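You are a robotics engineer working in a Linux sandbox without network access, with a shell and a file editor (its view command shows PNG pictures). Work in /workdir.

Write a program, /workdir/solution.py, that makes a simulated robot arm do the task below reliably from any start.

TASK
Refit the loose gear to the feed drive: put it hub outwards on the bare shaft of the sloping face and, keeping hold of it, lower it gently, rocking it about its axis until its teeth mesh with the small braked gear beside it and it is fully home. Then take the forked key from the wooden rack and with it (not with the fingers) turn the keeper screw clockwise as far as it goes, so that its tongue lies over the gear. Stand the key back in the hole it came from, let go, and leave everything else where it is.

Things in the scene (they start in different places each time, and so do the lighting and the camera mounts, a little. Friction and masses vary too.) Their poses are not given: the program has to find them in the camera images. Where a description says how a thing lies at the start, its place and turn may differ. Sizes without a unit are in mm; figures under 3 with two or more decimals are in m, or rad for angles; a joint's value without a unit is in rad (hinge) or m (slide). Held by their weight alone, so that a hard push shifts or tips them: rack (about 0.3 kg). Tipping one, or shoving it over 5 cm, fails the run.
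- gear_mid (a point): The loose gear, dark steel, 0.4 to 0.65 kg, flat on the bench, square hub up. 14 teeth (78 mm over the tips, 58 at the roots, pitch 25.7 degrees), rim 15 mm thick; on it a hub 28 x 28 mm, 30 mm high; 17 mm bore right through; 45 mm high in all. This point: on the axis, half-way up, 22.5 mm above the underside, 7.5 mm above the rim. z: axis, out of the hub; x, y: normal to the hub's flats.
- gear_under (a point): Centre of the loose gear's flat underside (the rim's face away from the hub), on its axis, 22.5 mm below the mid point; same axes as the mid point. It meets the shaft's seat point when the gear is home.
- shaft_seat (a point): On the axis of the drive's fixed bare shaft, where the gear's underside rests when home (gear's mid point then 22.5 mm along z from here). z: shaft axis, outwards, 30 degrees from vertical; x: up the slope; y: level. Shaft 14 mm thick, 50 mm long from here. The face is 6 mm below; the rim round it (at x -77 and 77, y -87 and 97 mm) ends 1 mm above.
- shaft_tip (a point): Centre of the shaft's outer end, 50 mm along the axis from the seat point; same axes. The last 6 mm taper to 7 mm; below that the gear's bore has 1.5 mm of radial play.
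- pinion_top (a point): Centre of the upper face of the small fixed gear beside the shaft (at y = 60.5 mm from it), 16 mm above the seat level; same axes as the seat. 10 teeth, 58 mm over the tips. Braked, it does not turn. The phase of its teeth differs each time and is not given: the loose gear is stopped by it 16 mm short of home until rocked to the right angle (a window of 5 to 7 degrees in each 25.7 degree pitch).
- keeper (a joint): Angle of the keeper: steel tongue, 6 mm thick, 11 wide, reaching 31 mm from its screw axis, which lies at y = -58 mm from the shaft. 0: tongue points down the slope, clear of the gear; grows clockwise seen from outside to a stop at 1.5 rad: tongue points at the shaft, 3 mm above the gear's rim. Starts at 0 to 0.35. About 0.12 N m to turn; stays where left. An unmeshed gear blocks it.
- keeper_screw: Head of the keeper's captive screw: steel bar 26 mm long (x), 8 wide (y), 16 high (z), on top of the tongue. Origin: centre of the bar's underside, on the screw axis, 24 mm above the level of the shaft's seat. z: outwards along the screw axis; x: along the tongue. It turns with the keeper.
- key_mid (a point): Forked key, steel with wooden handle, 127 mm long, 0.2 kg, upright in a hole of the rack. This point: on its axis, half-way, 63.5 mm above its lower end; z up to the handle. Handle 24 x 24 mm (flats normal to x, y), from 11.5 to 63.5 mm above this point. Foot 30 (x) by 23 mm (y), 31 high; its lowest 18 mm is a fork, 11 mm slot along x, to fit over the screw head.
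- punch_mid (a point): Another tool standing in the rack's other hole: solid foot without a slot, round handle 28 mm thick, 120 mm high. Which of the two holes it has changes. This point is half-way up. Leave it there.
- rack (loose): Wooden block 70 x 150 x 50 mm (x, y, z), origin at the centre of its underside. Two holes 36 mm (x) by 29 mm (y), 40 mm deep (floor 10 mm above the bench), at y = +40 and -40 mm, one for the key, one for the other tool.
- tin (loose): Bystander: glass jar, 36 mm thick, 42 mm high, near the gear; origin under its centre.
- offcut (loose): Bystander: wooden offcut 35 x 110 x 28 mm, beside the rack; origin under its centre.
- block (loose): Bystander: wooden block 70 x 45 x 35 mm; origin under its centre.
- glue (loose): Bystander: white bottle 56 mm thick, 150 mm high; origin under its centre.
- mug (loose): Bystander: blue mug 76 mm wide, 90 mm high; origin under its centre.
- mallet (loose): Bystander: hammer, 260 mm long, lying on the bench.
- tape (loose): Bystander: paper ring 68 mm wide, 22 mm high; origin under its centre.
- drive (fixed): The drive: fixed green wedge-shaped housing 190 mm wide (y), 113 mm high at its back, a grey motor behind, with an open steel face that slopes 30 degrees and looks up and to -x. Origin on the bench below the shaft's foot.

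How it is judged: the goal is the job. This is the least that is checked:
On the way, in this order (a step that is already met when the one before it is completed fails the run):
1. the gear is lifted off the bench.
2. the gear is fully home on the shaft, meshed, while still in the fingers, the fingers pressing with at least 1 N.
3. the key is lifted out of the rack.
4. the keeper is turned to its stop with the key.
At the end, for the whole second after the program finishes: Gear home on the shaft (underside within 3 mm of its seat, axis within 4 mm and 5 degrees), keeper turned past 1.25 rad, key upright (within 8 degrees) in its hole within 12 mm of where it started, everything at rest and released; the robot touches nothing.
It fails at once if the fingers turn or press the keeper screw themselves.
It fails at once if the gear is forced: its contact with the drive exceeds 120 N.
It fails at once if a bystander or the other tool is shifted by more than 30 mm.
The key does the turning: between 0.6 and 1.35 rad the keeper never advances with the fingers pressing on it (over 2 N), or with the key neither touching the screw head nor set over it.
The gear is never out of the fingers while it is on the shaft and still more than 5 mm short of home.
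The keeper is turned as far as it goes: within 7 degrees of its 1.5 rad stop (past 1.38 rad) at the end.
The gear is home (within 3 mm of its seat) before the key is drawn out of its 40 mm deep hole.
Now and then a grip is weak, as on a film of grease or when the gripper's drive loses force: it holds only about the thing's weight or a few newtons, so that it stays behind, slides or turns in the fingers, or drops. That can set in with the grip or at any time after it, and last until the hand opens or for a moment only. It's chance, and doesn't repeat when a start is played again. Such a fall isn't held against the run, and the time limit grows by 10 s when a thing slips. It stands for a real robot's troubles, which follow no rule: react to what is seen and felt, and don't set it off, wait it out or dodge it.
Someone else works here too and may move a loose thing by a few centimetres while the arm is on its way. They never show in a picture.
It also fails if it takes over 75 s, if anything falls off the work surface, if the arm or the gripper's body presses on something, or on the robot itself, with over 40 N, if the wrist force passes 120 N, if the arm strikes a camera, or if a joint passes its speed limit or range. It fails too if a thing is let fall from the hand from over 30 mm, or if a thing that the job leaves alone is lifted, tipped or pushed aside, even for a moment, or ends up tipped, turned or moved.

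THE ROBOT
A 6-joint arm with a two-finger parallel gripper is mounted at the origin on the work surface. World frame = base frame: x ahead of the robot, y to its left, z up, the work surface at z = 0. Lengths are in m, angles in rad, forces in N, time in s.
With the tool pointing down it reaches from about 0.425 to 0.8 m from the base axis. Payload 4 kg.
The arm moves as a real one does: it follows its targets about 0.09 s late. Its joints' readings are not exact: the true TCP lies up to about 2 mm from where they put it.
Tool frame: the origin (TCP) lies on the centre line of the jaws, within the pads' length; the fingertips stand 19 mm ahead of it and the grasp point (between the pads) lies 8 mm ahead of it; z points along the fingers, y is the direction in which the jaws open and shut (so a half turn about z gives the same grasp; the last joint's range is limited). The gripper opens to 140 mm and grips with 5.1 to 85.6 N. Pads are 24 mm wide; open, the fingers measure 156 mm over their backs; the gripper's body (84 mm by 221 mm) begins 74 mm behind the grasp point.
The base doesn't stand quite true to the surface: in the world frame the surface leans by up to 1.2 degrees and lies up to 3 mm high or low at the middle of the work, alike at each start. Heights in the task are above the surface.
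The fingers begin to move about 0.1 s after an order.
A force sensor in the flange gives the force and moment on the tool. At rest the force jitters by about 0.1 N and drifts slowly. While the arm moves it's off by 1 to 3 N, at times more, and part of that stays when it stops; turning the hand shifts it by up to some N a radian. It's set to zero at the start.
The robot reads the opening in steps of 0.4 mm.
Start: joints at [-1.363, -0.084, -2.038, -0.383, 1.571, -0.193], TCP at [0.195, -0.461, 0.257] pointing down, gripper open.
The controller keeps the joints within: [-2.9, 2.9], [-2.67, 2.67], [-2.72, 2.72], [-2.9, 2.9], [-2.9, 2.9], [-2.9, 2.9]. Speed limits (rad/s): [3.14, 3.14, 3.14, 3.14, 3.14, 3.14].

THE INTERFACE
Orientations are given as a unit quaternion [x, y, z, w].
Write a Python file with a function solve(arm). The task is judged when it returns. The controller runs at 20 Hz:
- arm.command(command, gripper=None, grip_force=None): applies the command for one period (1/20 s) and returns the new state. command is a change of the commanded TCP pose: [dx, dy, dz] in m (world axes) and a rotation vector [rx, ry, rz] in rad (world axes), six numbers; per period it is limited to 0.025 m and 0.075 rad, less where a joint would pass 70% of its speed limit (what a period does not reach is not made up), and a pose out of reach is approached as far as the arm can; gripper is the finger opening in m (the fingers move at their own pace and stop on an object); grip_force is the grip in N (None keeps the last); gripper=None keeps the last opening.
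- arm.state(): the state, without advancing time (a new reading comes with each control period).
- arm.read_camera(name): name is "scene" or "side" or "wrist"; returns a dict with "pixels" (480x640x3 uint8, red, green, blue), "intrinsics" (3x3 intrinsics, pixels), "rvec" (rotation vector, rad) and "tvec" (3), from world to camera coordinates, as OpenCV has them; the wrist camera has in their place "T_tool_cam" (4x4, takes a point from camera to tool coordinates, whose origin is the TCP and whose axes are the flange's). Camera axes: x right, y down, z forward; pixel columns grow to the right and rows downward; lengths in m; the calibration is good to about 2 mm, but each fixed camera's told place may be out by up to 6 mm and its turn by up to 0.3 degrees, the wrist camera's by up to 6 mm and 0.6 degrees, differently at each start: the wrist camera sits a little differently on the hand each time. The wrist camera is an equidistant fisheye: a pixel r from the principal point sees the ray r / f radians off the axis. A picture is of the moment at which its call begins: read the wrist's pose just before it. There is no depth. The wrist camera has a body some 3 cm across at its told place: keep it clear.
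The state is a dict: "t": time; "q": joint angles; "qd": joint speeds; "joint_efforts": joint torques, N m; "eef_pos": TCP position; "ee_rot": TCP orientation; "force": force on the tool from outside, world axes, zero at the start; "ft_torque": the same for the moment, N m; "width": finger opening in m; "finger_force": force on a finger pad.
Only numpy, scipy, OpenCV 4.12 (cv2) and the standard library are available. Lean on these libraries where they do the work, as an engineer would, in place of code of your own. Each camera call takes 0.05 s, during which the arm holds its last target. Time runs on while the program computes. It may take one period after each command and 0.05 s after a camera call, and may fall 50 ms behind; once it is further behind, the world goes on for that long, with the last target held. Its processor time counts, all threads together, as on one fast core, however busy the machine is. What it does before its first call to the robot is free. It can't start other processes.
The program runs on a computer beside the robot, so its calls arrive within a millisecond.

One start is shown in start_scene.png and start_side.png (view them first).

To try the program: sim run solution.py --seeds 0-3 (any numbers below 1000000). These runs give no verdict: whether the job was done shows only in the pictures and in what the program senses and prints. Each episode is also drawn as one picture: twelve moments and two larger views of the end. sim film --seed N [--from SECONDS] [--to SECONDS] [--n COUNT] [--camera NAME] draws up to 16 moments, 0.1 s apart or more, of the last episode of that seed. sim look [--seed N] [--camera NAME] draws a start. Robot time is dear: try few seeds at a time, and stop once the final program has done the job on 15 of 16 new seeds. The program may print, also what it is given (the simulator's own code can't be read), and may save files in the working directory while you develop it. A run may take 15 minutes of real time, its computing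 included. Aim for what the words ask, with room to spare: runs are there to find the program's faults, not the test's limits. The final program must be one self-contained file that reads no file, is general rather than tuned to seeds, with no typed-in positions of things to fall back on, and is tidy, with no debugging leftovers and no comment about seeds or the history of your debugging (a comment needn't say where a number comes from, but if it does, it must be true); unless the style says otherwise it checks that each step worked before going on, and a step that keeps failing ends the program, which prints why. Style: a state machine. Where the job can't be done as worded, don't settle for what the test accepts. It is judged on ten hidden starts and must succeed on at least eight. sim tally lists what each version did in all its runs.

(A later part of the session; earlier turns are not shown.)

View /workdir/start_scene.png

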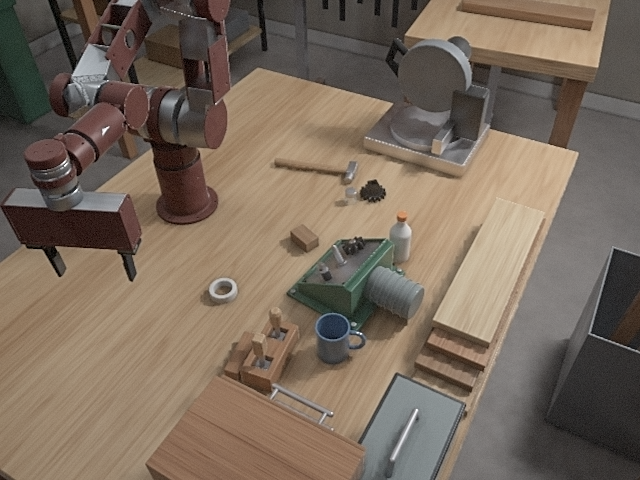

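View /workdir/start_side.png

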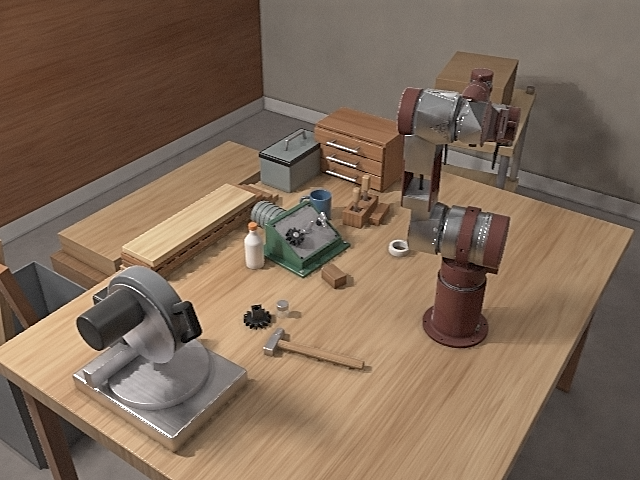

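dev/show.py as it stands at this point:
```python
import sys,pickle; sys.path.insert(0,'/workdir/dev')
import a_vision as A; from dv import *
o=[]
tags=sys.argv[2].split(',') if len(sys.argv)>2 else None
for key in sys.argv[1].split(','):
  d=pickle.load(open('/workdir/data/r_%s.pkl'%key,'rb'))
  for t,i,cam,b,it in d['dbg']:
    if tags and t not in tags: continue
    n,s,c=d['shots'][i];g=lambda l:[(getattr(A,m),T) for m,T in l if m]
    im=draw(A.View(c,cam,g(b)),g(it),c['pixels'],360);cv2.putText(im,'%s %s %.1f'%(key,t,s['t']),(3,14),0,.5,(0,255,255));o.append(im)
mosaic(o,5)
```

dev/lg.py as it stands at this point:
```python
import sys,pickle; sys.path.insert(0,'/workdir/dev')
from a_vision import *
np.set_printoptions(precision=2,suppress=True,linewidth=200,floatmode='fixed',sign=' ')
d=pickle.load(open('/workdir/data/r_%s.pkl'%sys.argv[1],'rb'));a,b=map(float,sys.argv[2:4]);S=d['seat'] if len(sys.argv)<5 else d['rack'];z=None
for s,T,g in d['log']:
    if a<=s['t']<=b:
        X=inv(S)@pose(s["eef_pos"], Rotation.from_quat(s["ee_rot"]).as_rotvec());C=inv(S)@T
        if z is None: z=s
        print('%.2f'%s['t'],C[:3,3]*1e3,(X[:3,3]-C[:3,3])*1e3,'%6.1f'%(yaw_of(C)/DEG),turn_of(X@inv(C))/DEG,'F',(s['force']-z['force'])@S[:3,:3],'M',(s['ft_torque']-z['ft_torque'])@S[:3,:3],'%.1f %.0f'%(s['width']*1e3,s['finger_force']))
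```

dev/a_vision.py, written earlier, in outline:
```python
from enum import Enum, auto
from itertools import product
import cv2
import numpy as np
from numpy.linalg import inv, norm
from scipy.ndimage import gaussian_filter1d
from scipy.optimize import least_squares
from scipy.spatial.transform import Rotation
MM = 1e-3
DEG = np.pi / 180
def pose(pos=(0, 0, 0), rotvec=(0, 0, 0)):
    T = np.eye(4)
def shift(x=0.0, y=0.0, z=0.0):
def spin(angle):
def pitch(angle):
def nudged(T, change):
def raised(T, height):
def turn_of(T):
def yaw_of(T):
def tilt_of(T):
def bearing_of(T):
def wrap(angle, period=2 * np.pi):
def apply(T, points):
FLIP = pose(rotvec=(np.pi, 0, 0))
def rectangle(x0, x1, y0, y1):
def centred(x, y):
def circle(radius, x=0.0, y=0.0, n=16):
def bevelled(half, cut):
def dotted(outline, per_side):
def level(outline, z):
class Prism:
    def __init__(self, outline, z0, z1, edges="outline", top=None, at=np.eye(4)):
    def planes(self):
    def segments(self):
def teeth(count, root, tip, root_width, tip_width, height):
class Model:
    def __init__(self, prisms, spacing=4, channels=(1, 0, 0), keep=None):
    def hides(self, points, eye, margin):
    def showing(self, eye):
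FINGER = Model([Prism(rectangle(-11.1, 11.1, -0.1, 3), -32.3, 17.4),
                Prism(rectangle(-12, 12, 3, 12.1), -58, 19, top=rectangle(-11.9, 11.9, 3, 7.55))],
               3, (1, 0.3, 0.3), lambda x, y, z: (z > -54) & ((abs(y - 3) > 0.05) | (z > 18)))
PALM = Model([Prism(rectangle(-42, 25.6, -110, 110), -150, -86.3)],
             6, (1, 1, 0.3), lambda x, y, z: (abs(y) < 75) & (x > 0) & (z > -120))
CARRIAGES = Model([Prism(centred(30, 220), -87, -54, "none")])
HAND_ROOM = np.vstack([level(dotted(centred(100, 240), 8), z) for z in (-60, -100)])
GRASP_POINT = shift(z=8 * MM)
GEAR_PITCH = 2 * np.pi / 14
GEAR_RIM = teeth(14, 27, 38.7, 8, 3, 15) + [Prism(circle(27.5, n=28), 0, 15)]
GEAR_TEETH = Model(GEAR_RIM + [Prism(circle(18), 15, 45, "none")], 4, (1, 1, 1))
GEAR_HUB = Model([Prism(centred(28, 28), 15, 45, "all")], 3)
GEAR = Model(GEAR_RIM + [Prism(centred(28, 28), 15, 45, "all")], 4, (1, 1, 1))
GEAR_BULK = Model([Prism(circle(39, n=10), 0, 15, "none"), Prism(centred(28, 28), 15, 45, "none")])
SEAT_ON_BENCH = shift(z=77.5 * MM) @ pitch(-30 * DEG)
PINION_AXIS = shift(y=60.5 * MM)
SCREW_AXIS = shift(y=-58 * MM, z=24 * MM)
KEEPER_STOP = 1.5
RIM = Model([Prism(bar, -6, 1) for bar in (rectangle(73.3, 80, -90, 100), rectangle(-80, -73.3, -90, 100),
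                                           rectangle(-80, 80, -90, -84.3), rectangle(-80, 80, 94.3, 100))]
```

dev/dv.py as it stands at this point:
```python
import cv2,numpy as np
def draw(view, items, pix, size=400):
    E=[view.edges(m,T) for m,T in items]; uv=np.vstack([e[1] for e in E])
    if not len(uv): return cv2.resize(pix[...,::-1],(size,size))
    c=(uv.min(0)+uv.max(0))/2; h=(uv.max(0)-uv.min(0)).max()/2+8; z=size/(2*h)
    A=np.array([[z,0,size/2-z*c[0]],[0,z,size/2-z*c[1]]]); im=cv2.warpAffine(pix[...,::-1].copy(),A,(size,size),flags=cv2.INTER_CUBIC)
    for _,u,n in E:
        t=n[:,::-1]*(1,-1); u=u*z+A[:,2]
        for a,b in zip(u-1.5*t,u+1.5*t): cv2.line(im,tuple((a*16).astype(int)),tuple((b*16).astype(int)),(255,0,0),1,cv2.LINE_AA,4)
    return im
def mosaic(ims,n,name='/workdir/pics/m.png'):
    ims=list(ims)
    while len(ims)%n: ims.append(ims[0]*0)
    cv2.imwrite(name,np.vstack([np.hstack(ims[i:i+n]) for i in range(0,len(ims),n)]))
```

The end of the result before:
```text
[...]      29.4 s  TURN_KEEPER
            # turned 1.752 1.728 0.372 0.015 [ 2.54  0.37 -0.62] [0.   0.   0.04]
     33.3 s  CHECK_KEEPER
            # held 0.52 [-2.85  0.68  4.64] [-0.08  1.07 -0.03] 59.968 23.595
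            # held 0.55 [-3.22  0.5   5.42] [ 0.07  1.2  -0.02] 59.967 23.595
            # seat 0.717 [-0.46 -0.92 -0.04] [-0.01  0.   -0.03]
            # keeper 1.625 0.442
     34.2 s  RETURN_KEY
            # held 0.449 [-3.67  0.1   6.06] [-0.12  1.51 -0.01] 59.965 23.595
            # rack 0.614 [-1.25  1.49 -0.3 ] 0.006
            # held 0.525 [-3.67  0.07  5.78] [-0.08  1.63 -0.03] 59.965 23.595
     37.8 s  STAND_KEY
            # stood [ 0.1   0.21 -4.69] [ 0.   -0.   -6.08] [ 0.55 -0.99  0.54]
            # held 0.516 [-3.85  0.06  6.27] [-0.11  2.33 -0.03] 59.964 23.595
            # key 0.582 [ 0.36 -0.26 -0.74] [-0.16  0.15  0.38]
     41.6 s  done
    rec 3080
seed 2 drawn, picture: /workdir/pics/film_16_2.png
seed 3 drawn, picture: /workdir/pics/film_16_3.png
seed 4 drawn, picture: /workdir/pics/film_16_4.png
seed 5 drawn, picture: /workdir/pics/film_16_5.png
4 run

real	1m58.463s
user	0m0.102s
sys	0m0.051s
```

```bash
cd /workdir; python3 dev/show.py 2114,3080 held,gearhome,keeper; python3 dev/lg.py 1191 30.3 32.6 | cut -c1-6,50-56,80-140
```

View /workdir/pics/m.png

```text
30.33  -57.0  0.00  0.00  0.00] M [ 0.00  0.00  0.00] 23.6 60
30.38  -59.3  0.39  0.18  0.55] M [-0.01 -0.01 -0.01] 23.6 60
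30.43  -61.6  1.36 -0.48 -0.83] M [-0.01 -0.01 -0.00] 23.6 60
30.48  -63.9 -0.10 -0.08 -0.56] M [ 0.01  0.01 -0.01] 23.6 60
30.53  -66.1  0.26 -0.00  0.04] M [ 0.01  0.02 -0.00] 23.6 60
30.58  -68.4  1.10  0.10  0.39] M [ 0.01  0.02 -0.01] 23.6 60
30.63  -70.7  1.46 -0.00  0.91] M [ 0.04  0.03 -0.00] 23.6 60
30.68  -73.0  1.09  0.68  0.27] M [ 0.03  0.03  0.00] 23.6 60
30.73  -75.3  1.69  0.17  0.90] M [ 0.03  0.03 -0.00] 23.6 60
30.78  -77.6  1.48  0.89  1.09] M [ 0.05  0.05  0.00] 23.6 60
30.83  -79.9  1.29  0.70  1.94] M [ 0.05  0.05 -0.00] 23.6 60
30.88  -82.2  1.98  0.49  0.70] M [ 0.06  0.04  0.00] 23.6 60
30.93  -84.5  1.29  0.65  0.81] M [ 0.06  0.05 -0.00] 23.6 60
30.98  -86.2  0.73  0.48  1.41] M [ 0.07  0.06 -0.01] 23.6 60
31.03  -87.3  1.45  0.86  1.34] M [ 0.07  0.05 -0.00] 23.6 60
31.08  -88.2  1.39  0.39  0.69] M [ 0.08  0.06 -0.00] 23.6 60
31.13  -89.1  1.49  0.40  1.38] M [ 0.07  0.06 -0.00] 23.6 60
31.18  -89.9  1.12  0.82  1.23] M [ 0.08  0.07 -0.01] 23.6 60
31.23  -90.8  0.70  0.59  1.23] M [ 0.07  0.08 -0.00] 23.6 60
31.28  -91.6  0.70  1.03  0.90] M [ 0.05  0.08 -0.01] 23.6 60
31.33  -92.5  1.32  0.20  0.29] M [ 0.04  0.09  0.00] 23.6 60
31.38  -93.4  1.29  0.68 -0.04] M [ 0.02  0.07 -0.01] 23.6 60
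31.43  -94.2  1.34  0.42  0.71] M [ 0.01  0.08 -0.01] 23.6 60
31.48  -95.1  0.92  0.66  0.38] M [ 0.00  0.08 -0.01] 23.6 60
31.53  -95.9  1.01  0.92  0.73] M [ 0.02  0.09 -0.00] 23.6 60
31.58  -96.8  1.39 -0.34  1.31] M [-0.01  0.08  0.00] 23.6 60
31.63  -97.7  1.23  0.21  0.68] M [-0.00  0.08  0.00] 23.6 60
31.68  -98.5  1.08  0.28  0.63] M [-0.02  0.09  0.12] 23.6 60
31.73  -99.4  0.86 -0.40  0.71] M [-0.01  0.14  0.33] 23.6 60
31.78 -100.2  0.56 -0.24  0.56] M [-0.02  0.17  0.58] 23.6 60
31.83 -101.1  0.36 -0.00  0.03] M [-0.02  0.22  0.80] 23.6 60
31.88 -101.1  0.61 -0.08  0.83] M [-0.04  0.22  0.79] 23.6 60
31.93  -99.4  0.26 -0.36  0.27] M [-0.00  0.20  0.41] 23.6 60
31.98  -97.7  1.03  0.38  3.16] M [ 0.12  0.19  0.07] 23.6 60
32.03  -96.1  1.55 -0.26  2.75] M [ 0.23 -0.01 -0.13] 23.6 60
32.08  -94.4  0.67  1.07  1.73] M [ 0.39 -0.03 -0.14] 23.6 60
32.13  -92.7  1.87  0.33  2.34] M [ 0.30 -0.06 -0.11] 23.6 60
32.18  -92.7  0.74  1.76  1.35] M [ 0.37 -0.03 -0.13] 23.6 60
32.23  -92.7  1.03  1.12  1.53] M [ 0.35 -0.05 -0.14] 23.6 60
32.28  -92.7  1.43  1.36  2.11] M [ 0.32 -0.05 -0.14] 23.6 60
32.33  -92.7  0.96  0.59  1.72] M [ 0.34 -0.05 -0.14] 23.6 60
32.38  -92.7  0.70  0.83  2.26] M [ 0.34 -0.04 -0.13] 23.6 60
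32.43  -92.7  1.03  0.97  2.22] M [ 0.33 -0.03 -0.13] 23.6 60
32.48  -92.7  0.78  0.46  1.90] M [ 0.34 -0.04 -0.13] 23.6 60
32.53  -92.7  0.53  0.66  2.24] M [ 0.33 -0.04 -0.13] 23.6 60
32.58  -92.7  1.24  0.43  1.35] M [ 0.33 -0.03 -0.14] 23.6 60
```

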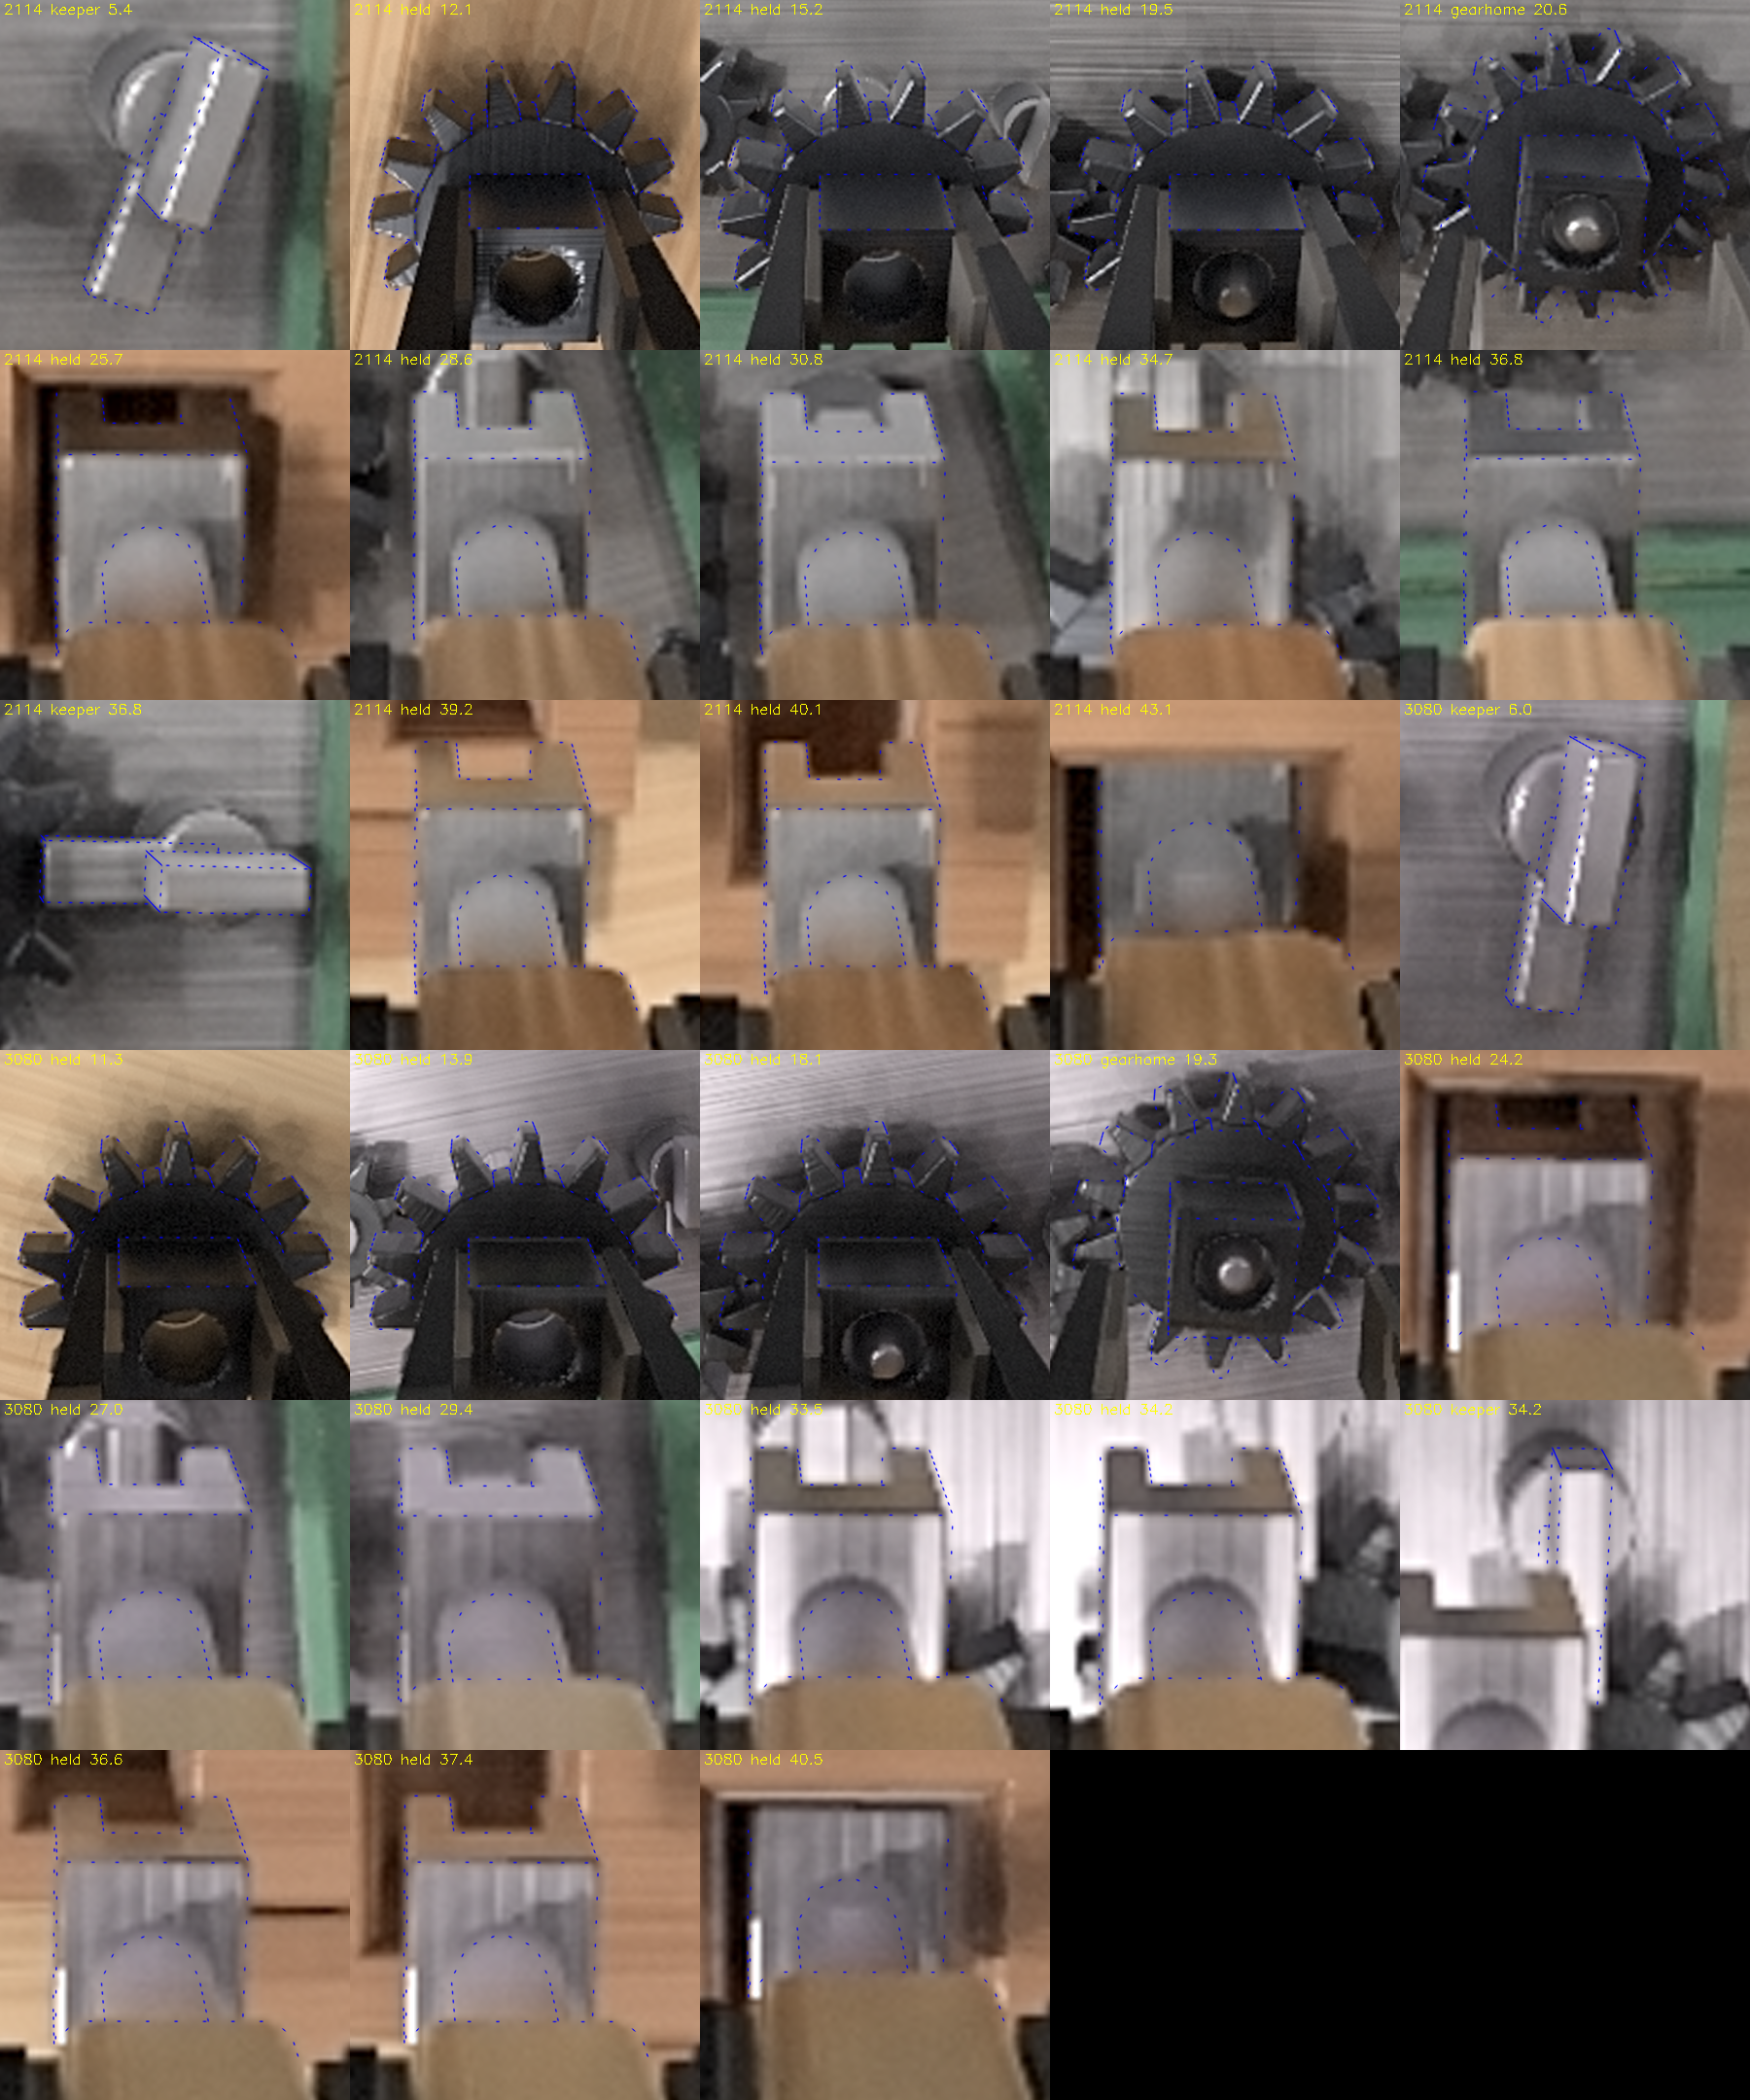

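```bash
cd /workdir; cat > dev/ba2.py <<'E'
import sys; sys.path.insert(0,'dev')
import a_vision as A
from a_vision import *; from dv import *; import pickle,glob
from scipy.spatial import cKDTree
np.set_printoptions(precision=2,suppress=True,linewidth=200)
def key(g): return Model([Prism(bevelled(g[0],g[1]),g[2],g[3],'all'),Prism(circle(g[4],n=12),31,g[2]),Prism(centred(g[5],g[6]),18,31,"all"),
   Prism(rectangle(-g[5]/2,g[5]/2,g[7],g[6]/2),0,18),Prism(rectangle(-g[5]/2,g[5]/2,-g[6]/2,-g[7]),0,18)],3,(1,1,1),lambda x,y,z:(abs(z-18)>.1)|(abs(y)<5))
g=np.array([11.81,1.83,76.03,125.51,6.52,30.03,23.02,5.51]);g0=g.copy()
S=[]
for f in glob.glob('data/r_*'):
    d=pickle.load(open(f,'rb'));E=[]
    for t,i,cam,b,it in d['dbg']:
        if it and it[0][0]=='KEY':
            n,s,c=d['shots'][i];tool=pose(s["eef_pos"], Rotation.from_quat(s["ee_rot"]).as_rotvec())
            E.append((t,View(c,cam,[(getattr(A,m),T) for m,T in b if m in('FINGER','PALM','CARRIAGES','RACK_WALLS')]),tool,it[0][1],c['pixels']))
    keys=[e for e in E if e[0]=='key'];held=[e for e in E if e[0]=='held'][:-1]
    S.append([[(e[1],np.eye(4),e[4]) for e in keys[:2]],keys[1][3]]); G=inv(keys[1][2])@keys[1][3]
    S.append([[(e[1],e[2],e[4]) for e in held],G])
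for reach in (4,3,2,2):
    M=key(g);tree=cKDTree(M.points);J=np.stack([(key(g+1e-5*np.eye(8)[i]).points-M.points)/1e-5 for i in range(8)],-1)
    O=[[(v,inv(v.camera)@F,v.match(M,F@T,reach)) for v,F,_ in vs] for vs,T in S];I=[[tree.query(m[0])[1] for _,_,m in o] for o in O]
    sl=np.array([1.5*MM,1.5*MM,.3*MM,.5*DEG,.5*DEG,1*DEG])
    def res(x):
        dP=J@x[:8];r=[x[8:]*2,(g+x[:8]-g0)]
        for k,(o,ii) in enumerate(zip(O,I)):
            T=nudged(S[k][1],x[8+6*k:14+6*k]*sl);r+=[v.misfit((m[0]+dP[i],)+m[1:],B@T,reach) for (v,B,m),i in zip(o,ii)]
        return np.concatenate(r)
    x=least_squares(res,np.zeros(8+6*len(S)),max_nfev=6).x;g=g+x[:8];print(g,x[10::6]*.3)
    for k in range(len(S)): S[k][1]=nudged(S[k][1],x[8+6*k:14+6*k]*sl)
M=key(g);mosaic([draw(vs[j][0],[(M,vs[j][1]@T)],vs[j][2],450) for vs,T in S[:4] for j in (0,-1)],4)
E
OMP_NUM_THREADS=1 python3 dev/ba2.py
```

View /workdir/pics/m.png

```text
[ 11.64   1.89  76.9  125.87   7.1   29.77  22.39   5.36] [-0.    0.   -0.01  0.04  0.05 -0.02 -0.07 -0.03 -0.02  0.01]
[ 11.58   1.9   77.32 126.07   7.11  29.1   22.3    5.37] [ 0.01  0.01  0.01  0.05  0.01 -0.02 -0.06 -0.03 -0.01  0.01]
[ 11.58   1.96  77.31 126.07   7.11  28.94  22.36   5.41] [ 0.01  0.01  0.01  0.03  0.   -0.01 -0.04 -0.01 -0.    0.01]
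[ 11.58   1.98  77.37 126.05   7.1   28.8   22.39   5.42] [ 0.01  0.01  0.01  0.03  0.01 -0.01 -0.04 -0.02 -0.    0.  ]
```

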